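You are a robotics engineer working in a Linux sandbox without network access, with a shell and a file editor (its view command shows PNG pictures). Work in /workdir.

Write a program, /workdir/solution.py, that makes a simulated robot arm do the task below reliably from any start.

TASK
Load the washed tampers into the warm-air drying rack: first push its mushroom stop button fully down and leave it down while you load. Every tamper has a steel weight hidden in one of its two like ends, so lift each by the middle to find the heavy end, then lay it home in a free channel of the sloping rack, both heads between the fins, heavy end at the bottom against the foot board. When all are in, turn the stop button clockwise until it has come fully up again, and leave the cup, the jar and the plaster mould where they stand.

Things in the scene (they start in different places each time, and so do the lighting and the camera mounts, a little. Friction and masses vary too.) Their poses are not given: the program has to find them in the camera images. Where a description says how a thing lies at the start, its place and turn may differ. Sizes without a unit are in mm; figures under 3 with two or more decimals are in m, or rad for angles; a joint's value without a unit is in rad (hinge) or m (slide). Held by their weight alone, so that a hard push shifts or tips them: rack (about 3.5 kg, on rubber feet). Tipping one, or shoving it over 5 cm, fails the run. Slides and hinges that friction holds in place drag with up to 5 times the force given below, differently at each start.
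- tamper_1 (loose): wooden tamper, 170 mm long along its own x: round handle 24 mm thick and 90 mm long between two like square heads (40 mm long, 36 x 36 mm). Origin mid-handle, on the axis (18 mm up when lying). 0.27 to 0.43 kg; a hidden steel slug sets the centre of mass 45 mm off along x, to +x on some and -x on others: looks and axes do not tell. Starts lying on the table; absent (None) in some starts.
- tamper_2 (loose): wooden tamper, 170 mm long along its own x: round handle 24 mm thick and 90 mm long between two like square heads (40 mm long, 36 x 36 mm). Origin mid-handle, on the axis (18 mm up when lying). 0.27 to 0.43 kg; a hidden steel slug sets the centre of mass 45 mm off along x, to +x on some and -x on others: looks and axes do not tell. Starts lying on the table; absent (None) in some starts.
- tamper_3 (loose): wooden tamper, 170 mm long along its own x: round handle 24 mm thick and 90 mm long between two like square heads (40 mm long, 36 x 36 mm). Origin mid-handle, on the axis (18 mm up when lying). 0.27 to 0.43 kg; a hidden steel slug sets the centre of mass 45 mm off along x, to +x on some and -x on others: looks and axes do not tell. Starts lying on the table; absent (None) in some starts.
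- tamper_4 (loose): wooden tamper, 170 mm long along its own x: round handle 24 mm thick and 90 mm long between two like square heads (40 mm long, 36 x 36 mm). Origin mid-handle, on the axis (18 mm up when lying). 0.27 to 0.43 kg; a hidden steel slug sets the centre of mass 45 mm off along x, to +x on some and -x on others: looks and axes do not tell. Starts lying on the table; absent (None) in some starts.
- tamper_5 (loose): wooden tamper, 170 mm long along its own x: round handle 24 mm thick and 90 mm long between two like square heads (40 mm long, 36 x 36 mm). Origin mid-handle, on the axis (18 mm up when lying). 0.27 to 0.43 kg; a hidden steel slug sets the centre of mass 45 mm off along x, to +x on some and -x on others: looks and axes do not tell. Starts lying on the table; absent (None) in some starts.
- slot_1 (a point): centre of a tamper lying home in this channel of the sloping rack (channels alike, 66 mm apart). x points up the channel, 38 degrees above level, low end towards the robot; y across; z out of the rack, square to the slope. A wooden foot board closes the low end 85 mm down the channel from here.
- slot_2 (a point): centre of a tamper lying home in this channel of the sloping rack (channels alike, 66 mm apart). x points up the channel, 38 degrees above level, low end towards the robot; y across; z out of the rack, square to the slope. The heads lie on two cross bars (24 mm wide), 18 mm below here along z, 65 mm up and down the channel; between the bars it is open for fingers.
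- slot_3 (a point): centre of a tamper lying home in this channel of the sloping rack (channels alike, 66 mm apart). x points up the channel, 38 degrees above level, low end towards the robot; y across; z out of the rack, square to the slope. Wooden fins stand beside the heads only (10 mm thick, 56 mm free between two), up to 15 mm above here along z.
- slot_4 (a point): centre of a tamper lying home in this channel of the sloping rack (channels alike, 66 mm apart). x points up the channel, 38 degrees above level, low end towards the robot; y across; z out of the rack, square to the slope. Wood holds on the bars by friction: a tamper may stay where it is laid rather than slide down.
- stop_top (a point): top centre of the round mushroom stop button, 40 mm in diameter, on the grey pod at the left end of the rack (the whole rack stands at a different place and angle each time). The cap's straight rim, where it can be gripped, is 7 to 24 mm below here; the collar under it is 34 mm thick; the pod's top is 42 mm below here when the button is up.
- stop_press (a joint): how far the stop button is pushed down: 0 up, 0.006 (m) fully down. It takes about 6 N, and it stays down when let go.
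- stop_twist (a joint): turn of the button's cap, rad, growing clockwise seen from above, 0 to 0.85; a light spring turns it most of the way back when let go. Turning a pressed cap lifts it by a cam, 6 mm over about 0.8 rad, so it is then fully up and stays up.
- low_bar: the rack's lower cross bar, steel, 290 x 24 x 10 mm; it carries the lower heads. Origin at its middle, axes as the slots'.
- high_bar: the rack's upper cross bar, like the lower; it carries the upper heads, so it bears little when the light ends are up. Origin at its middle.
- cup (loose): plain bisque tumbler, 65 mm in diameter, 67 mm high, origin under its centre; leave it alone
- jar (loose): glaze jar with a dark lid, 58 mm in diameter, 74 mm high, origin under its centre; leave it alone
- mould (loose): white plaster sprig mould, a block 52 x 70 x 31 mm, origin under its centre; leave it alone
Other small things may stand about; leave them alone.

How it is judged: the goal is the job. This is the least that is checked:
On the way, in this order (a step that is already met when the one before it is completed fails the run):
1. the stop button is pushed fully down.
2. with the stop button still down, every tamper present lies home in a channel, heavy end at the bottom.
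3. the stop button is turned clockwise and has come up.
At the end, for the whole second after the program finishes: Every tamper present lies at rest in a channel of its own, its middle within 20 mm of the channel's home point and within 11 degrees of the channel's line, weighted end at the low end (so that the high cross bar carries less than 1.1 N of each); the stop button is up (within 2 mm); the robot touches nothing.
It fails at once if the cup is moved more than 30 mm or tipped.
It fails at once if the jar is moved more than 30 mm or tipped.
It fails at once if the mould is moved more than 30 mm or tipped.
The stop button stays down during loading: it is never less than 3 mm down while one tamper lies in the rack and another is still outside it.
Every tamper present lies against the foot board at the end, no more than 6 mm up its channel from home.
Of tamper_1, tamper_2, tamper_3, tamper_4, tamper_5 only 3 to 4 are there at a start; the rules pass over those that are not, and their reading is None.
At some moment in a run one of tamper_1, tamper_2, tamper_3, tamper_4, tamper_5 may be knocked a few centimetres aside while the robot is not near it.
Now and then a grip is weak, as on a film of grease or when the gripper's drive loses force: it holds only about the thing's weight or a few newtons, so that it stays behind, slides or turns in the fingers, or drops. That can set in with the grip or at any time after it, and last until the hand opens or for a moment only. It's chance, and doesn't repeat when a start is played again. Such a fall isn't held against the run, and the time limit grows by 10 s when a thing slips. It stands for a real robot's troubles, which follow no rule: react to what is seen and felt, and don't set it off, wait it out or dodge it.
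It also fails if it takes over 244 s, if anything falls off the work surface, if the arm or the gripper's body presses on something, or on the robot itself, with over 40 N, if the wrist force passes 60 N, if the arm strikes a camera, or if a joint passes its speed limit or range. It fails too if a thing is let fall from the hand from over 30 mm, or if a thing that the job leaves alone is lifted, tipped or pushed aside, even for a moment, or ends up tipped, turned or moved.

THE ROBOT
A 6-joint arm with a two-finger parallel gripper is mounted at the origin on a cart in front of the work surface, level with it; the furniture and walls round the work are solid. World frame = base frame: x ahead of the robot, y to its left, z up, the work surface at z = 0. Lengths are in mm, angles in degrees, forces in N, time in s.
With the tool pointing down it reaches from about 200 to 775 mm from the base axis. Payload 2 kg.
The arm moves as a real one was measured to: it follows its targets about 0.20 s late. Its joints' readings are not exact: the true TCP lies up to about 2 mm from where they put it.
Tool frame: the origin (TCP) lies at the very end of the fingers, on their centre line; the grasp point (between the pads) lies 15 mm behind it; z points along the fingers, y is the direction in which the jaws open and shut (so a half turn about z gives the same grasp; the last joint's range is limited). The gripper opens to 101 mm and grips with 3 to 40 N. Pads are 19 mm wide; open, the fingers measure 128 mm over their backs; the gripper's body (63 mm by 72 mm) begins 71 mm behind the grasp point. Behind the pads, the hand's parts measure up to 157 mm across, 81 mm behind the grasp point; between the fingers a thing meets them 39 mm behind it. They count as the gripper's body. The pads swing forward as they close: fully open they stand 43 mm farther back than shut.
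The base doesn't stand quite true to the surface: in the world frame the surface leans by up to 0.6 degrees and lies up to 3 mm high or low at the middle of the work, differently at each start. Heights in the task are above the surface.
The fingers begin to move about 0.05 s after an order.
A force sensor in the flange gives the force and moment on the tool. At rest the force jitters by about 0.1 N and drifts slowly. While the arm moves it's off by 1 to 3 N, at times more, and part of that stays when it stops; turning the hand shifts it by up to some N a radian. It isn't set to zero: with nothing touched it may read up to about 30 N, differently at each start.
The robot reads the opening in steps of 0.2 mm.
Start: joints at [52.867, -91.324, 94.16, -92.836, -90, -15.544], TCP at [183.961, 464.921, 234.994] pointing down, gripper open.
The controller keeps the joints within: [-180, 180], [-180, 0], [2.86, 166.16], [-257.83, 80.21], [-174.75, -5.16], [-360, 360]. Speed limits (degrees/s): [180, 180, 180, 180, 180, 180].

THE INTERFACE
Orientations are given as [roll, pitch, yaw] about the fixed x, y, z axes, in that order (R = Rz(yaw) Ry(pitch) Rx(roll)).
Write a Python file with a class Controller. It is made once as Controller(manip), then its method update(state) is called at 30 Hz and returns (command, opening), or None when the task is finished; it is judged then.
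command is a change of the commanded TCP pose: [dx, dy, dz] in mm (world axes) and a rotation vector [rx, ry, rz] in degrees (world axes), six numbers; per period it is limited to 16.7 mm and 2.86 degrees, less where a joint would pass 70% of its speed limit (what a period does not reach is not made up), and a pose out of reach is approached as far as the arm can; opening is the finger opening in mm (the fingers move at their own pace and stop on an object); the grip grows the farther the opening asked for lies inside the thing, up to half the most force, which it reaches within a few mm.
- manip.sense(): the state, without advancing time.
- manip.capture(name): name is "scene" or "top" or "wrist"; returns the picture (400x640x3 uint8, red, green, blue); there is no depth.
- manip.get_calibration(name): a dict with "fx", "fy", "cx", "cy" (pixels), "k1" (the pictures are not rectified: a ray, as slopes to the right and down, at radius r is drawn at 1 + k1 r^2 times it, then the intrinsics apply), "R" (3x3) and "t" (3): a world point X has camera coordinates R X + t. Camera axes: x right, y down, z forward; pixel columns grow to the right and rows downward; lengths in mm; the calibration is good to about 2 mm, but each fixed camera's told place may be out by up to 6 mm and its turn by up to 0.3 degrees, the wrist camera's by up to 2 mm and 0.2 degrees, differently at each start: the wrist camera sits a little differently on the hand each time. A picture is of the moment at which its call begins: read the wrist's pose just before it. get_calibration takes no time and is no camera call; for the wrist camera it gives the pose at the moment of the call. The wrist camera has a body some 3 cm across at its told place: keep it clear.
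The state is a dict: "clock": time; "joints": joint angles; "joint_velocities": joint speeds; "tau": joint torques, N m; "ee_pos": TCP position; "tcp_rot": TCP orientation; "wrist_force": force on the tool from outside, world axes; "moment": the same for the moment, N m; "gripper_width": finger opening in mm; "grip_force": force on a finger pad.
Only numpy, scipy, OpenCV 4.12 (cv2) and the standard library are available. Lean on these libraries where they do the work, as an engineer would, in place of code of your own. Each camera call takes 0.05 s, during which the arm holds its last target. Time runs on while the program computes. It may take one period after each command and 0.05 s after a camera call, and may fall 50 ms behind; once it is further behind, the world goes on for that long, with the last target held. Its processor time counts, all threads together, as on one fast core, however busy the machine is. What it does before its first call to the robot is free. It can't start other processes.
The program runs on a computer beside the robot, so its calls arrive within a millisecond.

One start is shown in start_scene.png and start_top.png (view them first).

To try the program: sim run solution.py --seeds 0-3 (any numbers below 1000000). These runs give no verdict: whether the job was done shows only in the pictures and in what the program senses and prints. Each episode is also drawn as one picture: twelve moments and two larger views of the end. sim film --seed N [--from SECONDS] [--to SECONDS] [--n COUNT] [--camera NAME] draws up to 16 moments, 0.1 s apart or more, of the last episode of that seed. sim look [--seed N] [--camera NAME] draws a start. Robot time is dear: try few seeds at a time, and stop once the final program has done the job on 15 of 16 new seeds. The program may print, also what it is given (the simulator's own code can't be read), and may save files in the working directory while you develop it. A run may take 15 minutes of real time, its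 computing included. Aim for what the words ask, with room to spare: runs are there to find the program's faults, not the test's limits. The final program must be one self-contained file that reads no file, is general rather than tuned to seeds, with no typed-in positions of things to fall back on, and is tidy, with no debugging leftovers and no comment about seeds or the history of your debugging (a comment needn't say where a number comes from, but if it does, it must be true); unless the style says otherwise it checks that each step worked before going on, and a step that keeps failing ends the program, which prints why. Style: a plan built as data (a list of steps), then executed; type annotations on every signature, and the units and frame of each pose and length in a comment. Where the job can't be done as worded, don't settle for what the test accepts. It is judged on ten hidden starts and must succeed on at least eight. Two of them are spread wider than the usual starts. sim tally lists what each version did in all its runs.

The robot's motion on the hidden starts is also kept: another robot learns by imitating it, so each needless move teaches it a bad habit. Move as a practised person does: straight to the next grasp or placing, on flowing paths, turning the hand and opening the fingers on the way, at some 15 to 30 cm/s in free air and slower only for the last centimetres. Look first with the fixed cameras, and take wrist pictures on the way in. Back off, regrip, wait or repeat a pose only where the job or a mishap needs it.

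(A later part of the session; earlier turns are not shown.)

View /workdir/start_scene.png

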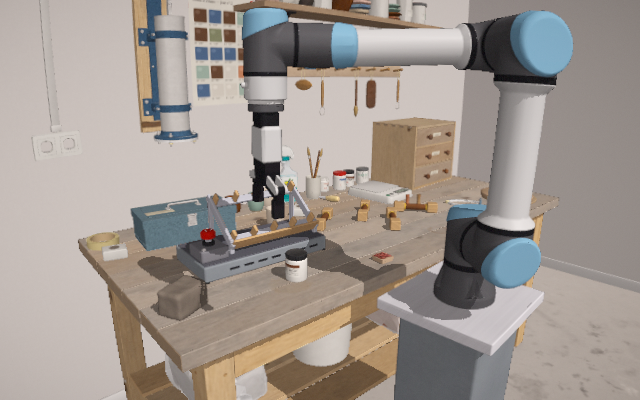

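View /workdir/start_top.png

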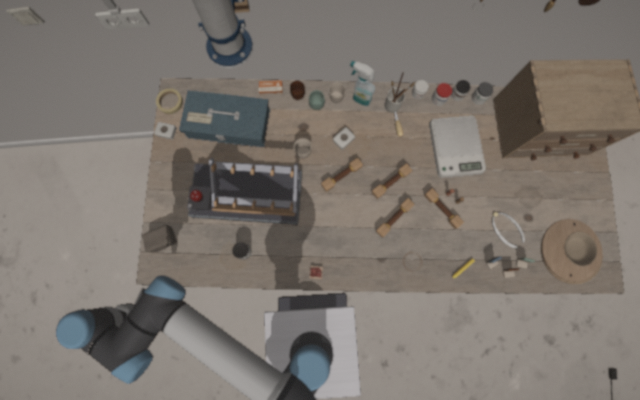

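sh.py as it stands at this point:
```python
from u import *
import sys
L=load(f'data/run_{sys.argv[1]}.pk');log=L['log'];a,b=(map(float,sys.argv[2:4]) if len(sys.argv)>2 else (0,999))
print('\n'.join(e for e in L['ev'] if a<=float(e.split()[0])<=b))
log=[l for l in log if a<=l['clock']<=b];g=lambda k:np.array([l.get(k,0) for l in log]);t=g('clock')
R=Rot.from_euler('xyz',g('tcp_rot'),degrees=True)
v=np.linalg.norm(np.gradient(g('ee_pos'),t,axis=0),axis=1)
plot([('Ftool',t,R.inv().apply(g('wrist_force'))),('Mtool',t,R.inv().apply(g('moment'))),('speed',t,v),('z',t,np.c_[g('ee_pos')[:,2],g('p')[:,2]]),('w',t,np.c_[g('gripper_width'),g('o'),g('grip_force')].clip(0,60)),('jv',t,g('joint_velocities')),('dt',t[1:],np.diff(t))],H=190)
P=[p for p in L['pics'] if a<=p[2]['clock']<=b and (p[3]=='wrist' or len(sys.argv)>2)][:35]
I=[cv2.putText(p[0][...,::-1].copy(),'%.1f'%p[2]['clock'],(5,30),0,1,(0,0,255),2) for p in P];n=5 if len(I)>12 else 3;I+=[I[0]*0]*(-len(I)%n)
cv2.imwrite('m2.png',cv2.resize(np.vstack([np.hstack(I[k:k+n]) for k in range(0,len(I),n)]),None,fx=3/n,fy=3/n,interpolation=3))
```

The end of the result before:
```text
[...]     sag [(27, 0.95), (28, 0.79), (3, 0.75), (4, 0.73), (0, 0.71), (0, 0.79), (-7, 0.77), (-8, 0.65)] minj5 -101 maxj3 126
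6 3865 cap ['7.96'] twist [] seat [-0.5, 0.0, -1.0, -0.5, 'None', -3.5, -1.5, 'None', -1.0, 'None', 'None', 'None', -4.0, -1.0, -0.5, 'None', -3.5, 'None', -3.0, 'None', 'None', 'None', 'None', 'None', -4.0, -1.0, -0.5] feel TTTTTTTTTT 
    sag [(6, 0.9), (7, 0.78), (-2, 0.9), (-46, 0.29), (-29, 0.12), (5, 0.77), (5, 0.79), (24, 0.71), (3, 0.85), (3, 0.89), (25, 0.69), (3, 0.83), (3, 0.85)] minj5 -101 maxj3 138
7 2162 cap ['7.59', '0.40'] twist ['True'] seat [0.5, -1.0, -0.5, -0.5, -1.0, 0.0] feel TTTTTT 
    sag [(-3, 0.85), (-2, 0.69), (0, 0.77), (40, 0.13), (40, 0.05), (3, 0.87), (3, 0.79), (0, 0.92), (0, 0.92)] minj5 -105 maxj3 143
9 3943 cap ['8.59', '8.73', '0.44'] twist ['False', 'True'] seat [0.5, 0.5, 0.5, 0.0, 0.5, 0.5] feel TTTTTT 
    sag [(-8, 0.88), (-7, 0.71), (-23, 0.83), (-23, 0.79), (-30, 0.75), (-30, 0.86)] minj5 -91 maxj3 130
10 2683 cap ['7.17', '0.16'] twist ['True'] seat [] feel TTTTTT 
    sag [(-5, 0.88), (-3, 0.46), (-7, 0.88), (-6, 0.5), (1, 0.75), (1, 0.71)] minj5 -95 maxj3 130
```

```bash
cd /workdir; python3 sh.py 3943 21.5 28.5; cp m.png m4.png; python3 sh.py 3865 19 51 | grep -v fit_outline; sim film --seed 10 --from 31 --to 37.9 --n 16 --camera wrist;  sim film --seed 10 --from 13.5 --to 16.5 --n 12 --camera wrist
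```

View /workdir/m4.png

View /workdir/m2.png

```text
21.6 <feel True
22.2 fit_outline ([618.2, 185.2, 131.7, 5.8, 38.0], 0.88)
22.2 fit_outline ([0.5, 33.9, -0.1, -0.6, -0.0], 0.69)
22.2 find_seat [0.5, 33.9, 0.0]
22.2 fit_outline ([0.5, -32.7, -0.2, 0.1, 0.1], 0.82)
22.2 find_seat [0.5, -32.7, 0.0]
22.2 <lay None
22.2 fit_outline ([482.7, -389.7, 18.0, 64.7, 0.0], 0.71)
22.2 next_tamper [482.7, -389.7, 18.0, 64.7, 0.0]
22.2 >pick
24.6 fit_outline ([474.5, -390.1, 15.9, 63.4, 0.1], 0.59)
26.6 >recover
26.8 >look_for_fallen
27.3 fit_outline ([477.9, -380.3, 16.3, 63.7, -0.0], 0.43)
27.3 <look_for_fallen None
27.3 <recover None
27.3 next_tamper [477.9, -380.3, 16.3, 63.7, -0.0]
27.3 >pick
27.6 fit_outline ([476.5, -383.0, 14.1, 63.7, -0.2], 0.45)
20.3 measure_grip ([-0.1, -0.9, 14.0, 0.0, -45.5], 0.29)
20.3 >recover
20.5 measure_grip ([26.1, 0.2, 10.2, 0.0, -29.3], 0.12)
20.5 >set_down
21.2 >look_for_fallen
21.7 <look_for_fallen None
21.7 <set_down None
21.7 <recover None
21.7 >search
24.1 find_seat [0.0, 43.9, 0.0]
24.1 loose_tampers ([494.9, 220.2, 138.4, -2.7, 33.3])
24.1 <search None
24.1 next_tamper [333.8, -289.0, 18.0, 46.2, 0.0]
24.1 >pick
29.1 measure_grip ([-0.2, 1.0, 13.7, 0.0, 5.0], 0.77)
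29.1 <pick -1
29.1 >carry
32.6 measure_grip ([-0.1, 1.0, 13.6, 0.0, 5.2], 0.79)
32.6 <carry None
32.6 >lay
33.1 >feel
33.7 <feel True
33.7 >feel
34.5 <feel True
35.2 find_seat [-1.0, 43.8, 0.0]
35.2 find_seat [-0.5, -32.7, 0.0]
35.2 <lay None
35.2 >search
37.5 find_seat None
37.5 find_seat [-3.5, 43.4, 0.0]
37.5 find_seat [-1.5, -32.6, 0.0]
37.5 loose_tampers ([490.1, 142.4, 137.7, -3.4, 37.9], [494.6, 219.0, 135.6, 176.3, -37.1])
37.5 <search None
37.5 >search
40.7 find_seat None
40.7 find_seat [-1.0, 43.3, 0.0]
40.7 find_seat None
40.7 find_seat None
40.7 loose_tampers ([489.8, 142.2, 137.0, -3.2, 38.0], [495.1, 218.1, 141.0, -3.3, 38.3])
40.7 >move_to_clear_place
45.9 measure_grip ([-0.3, 1.5, 10.1, 0.0, 24.4], 0.71)
45.9 >set_down
48.8 >feel
49.2 <feel True
50.3 <set_down None
50.3 <move_to_clear_place None
50.3 >search
picture: /workdir/pics/part_1_10.png
picture: /workdir/pics/part_2_10.png
```

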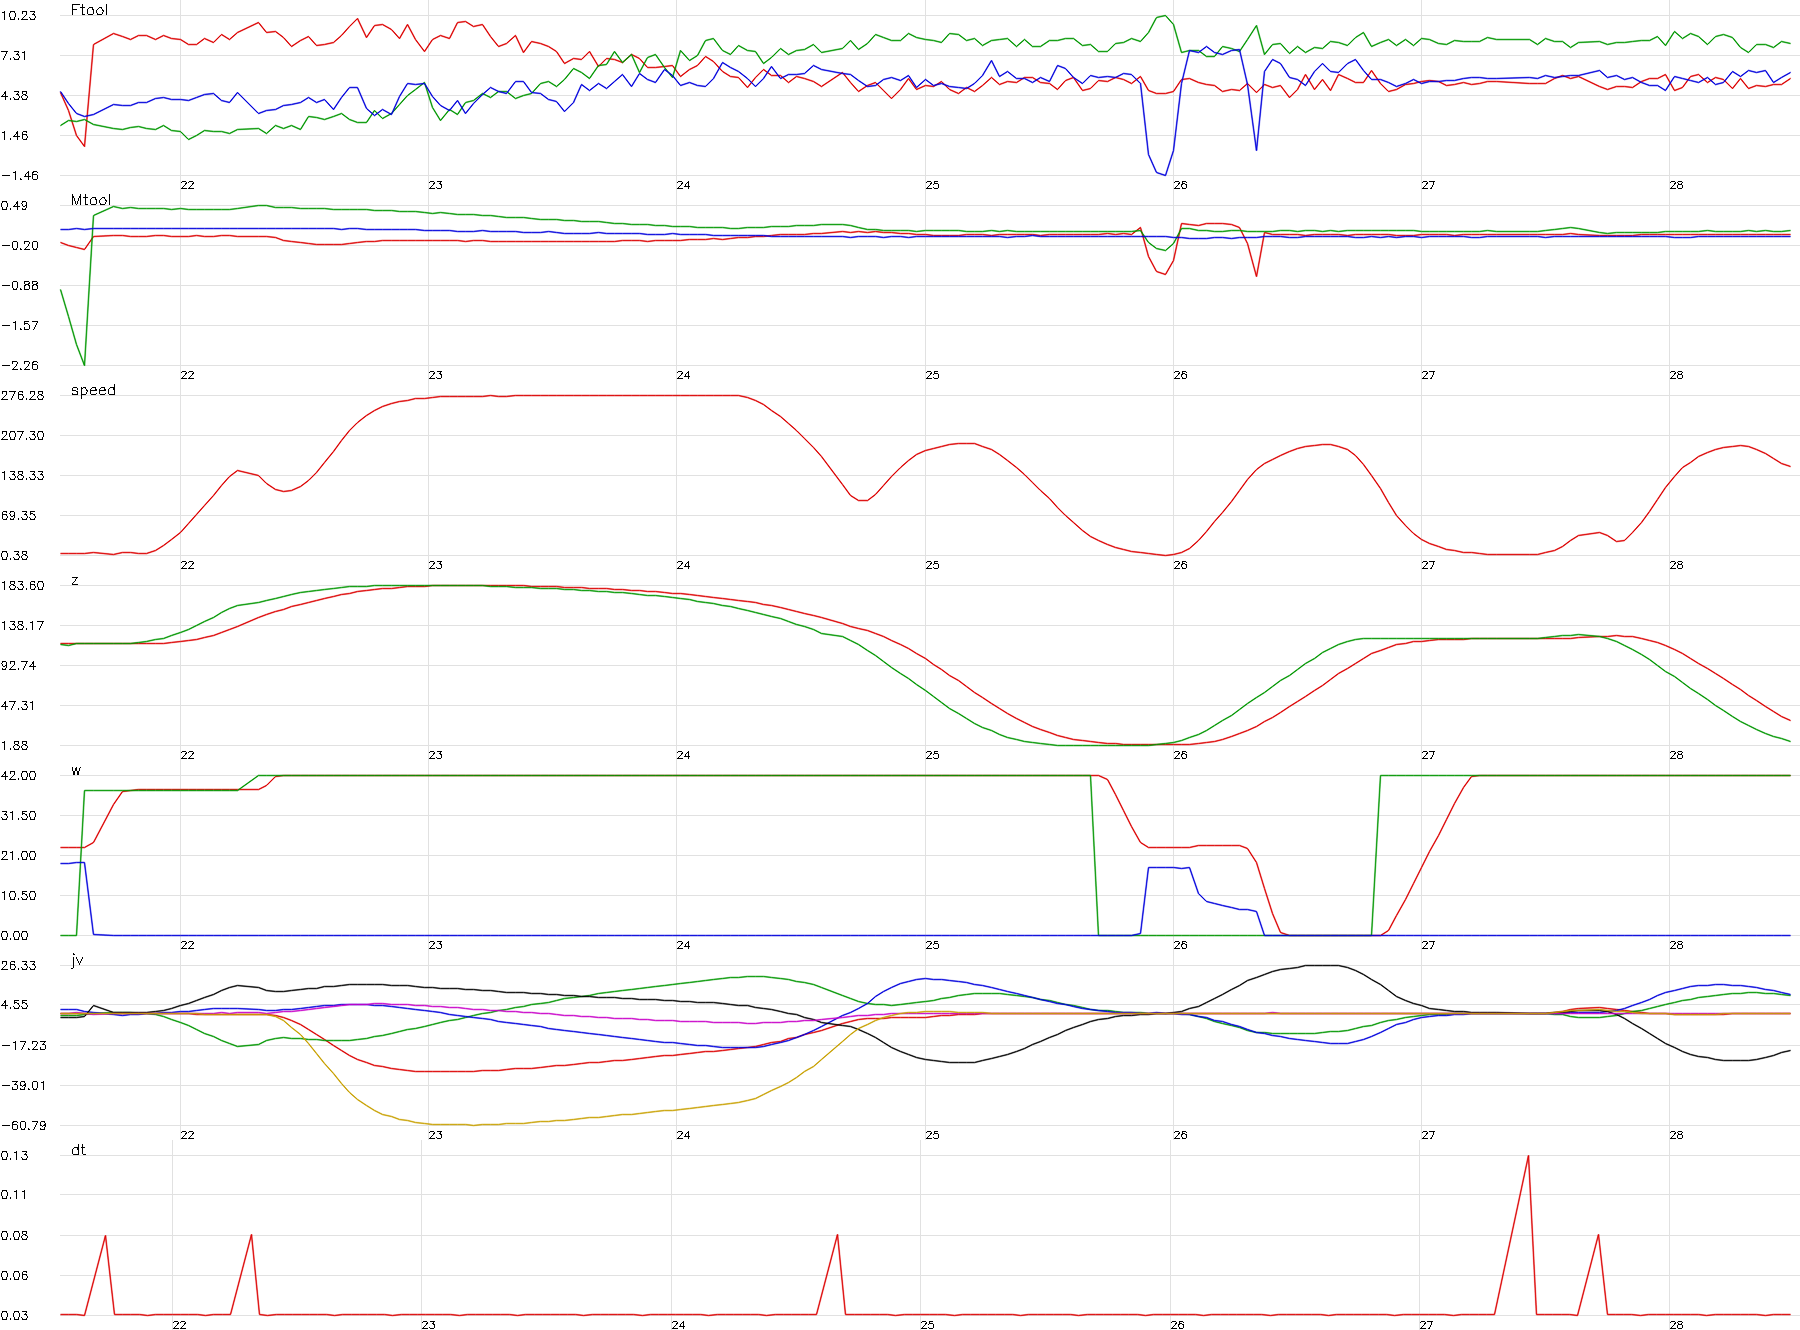

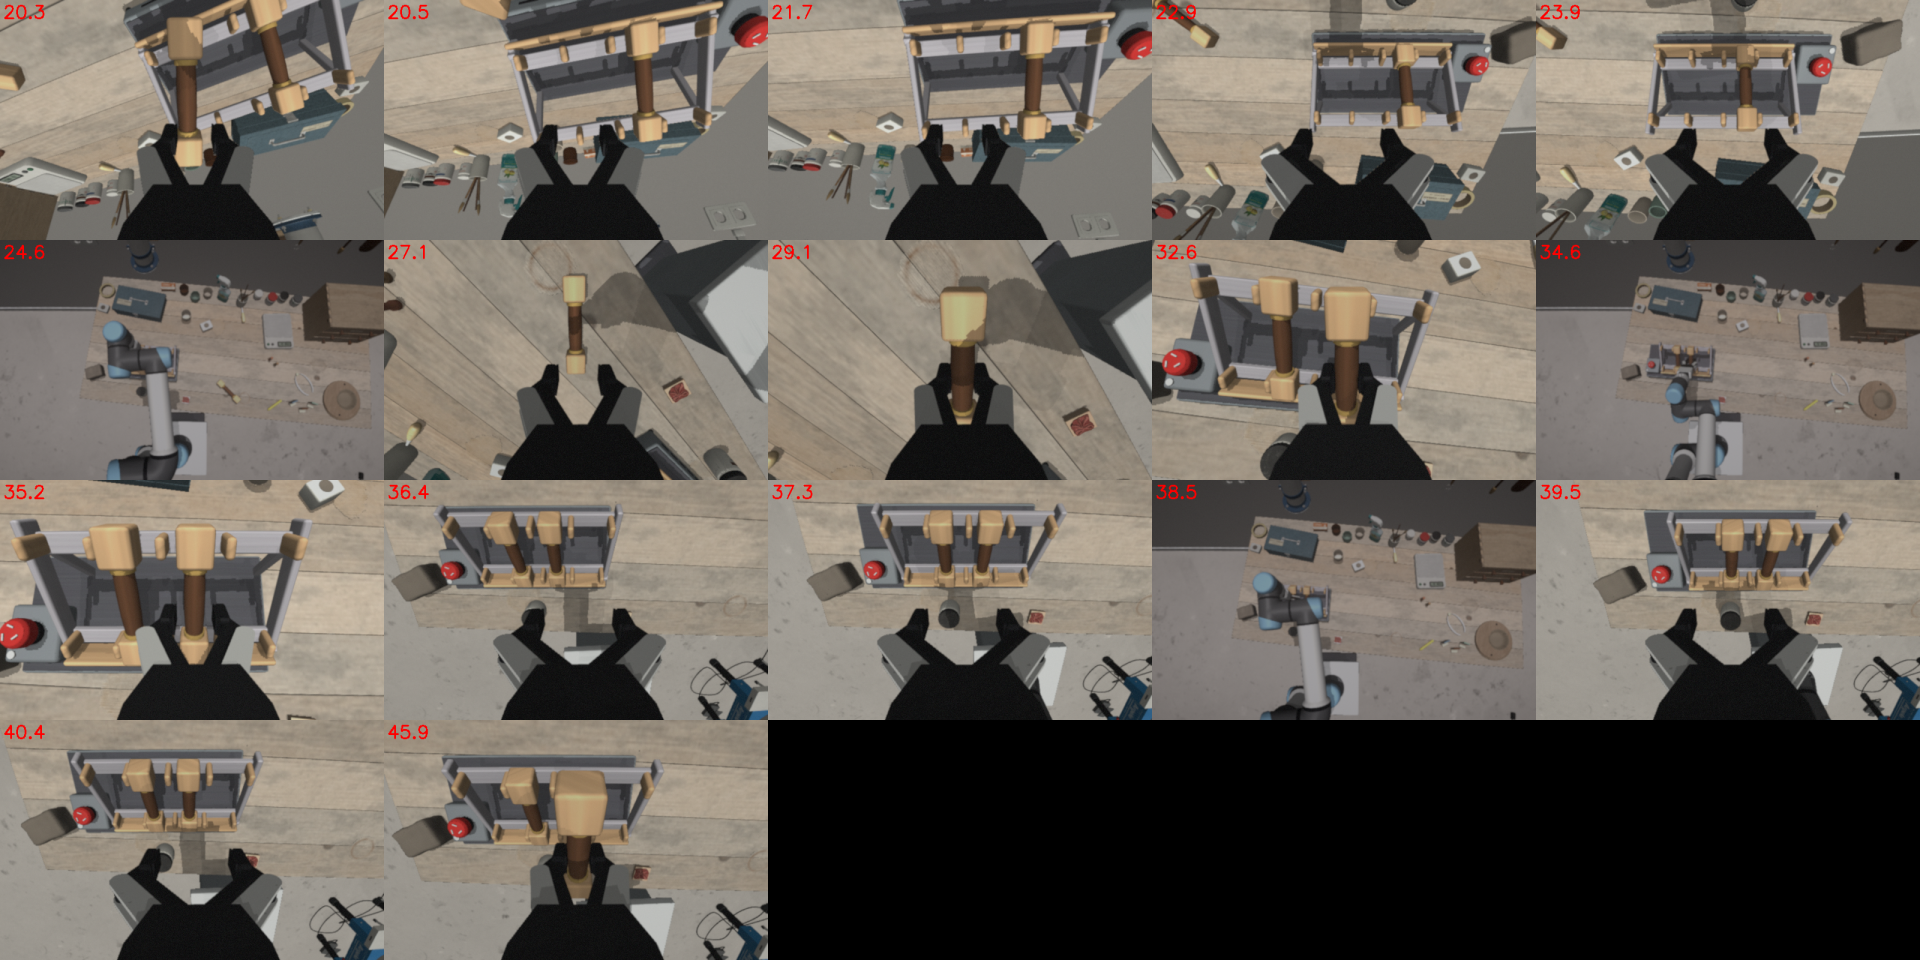

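View /workdir/pics/part_1_10.png

View /workdir/pics/part_2_10.png

```bash
cd /workdir; sim film --seed 6 --from 19.9 --to 21.5 --n 12 --camera scene; cp $(ls -t pics/part*|head -1) m3.png; sim film --seed 10 --from 31 --to 37.9 --n 8 --camera scene;  cp $(ls -t pics/part*|head -1) m4.png
```

View /workdir/m3.png

View /workdir/m4.png

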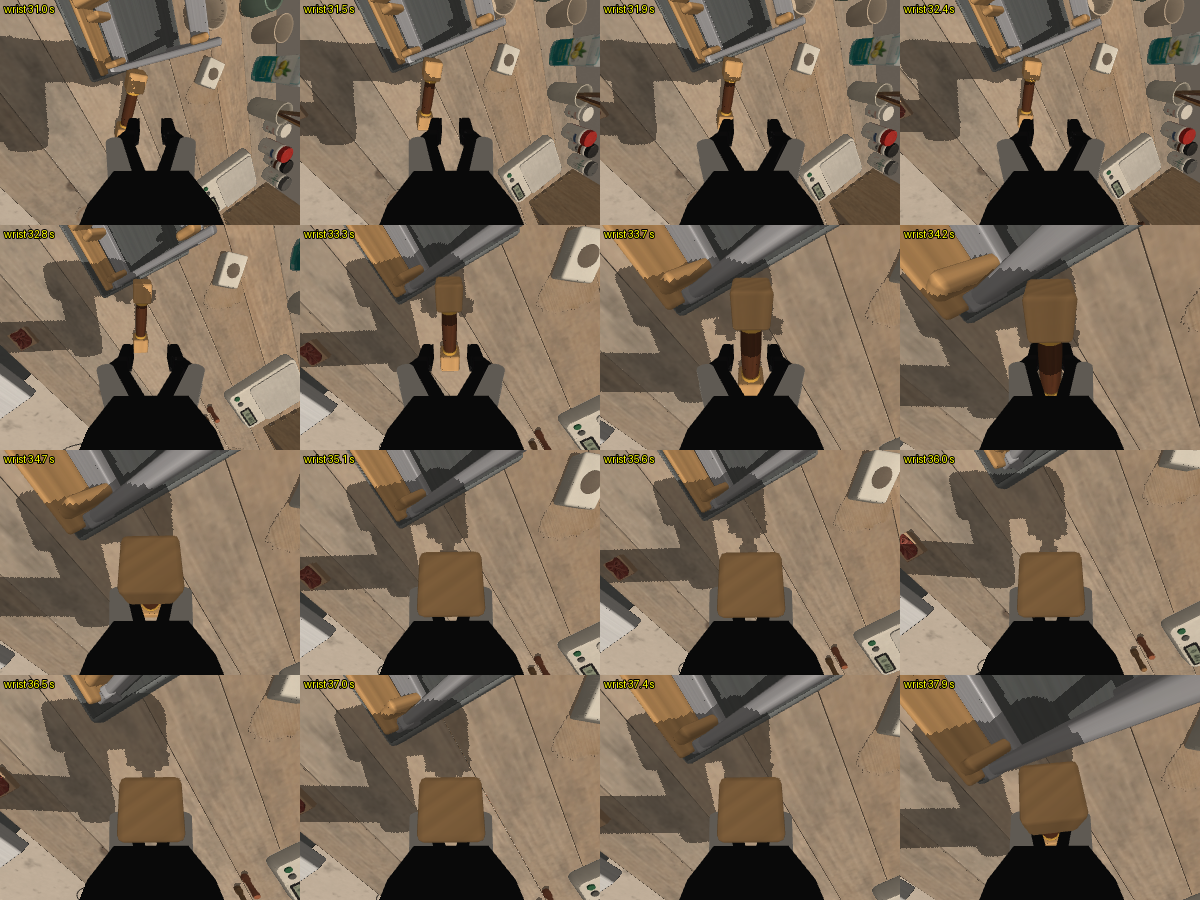

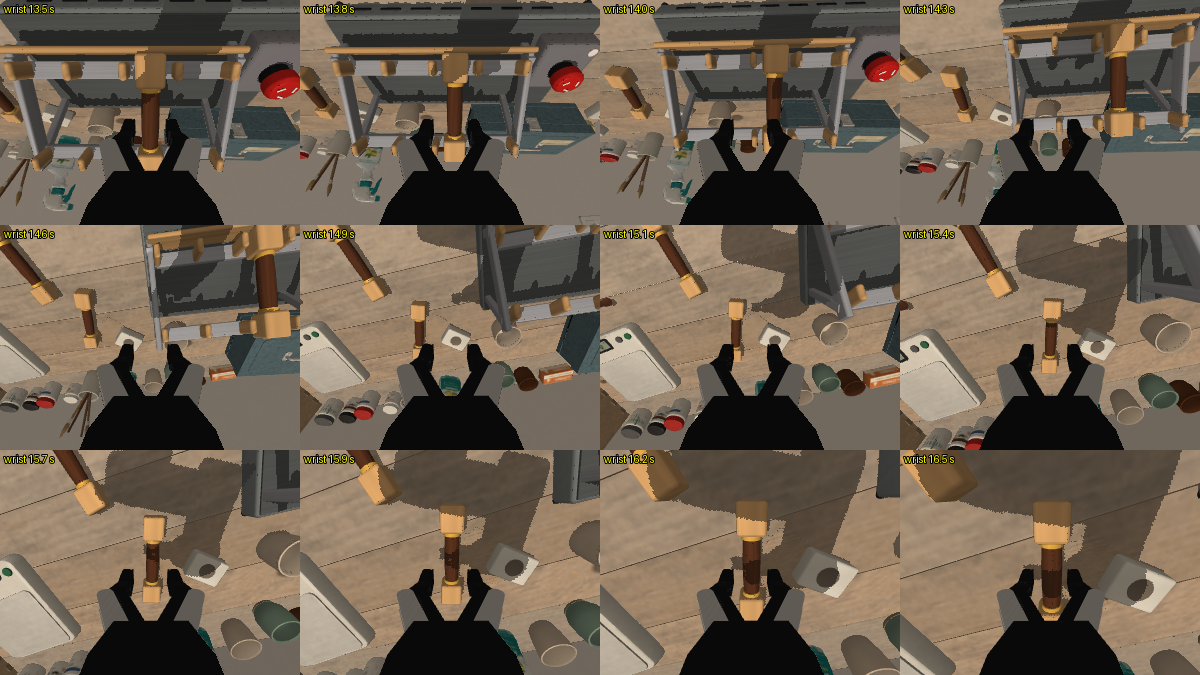

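```text
picture: /workdir/pics/part_3_6.png
picture: /workdir/pics/part_4_10.png
```

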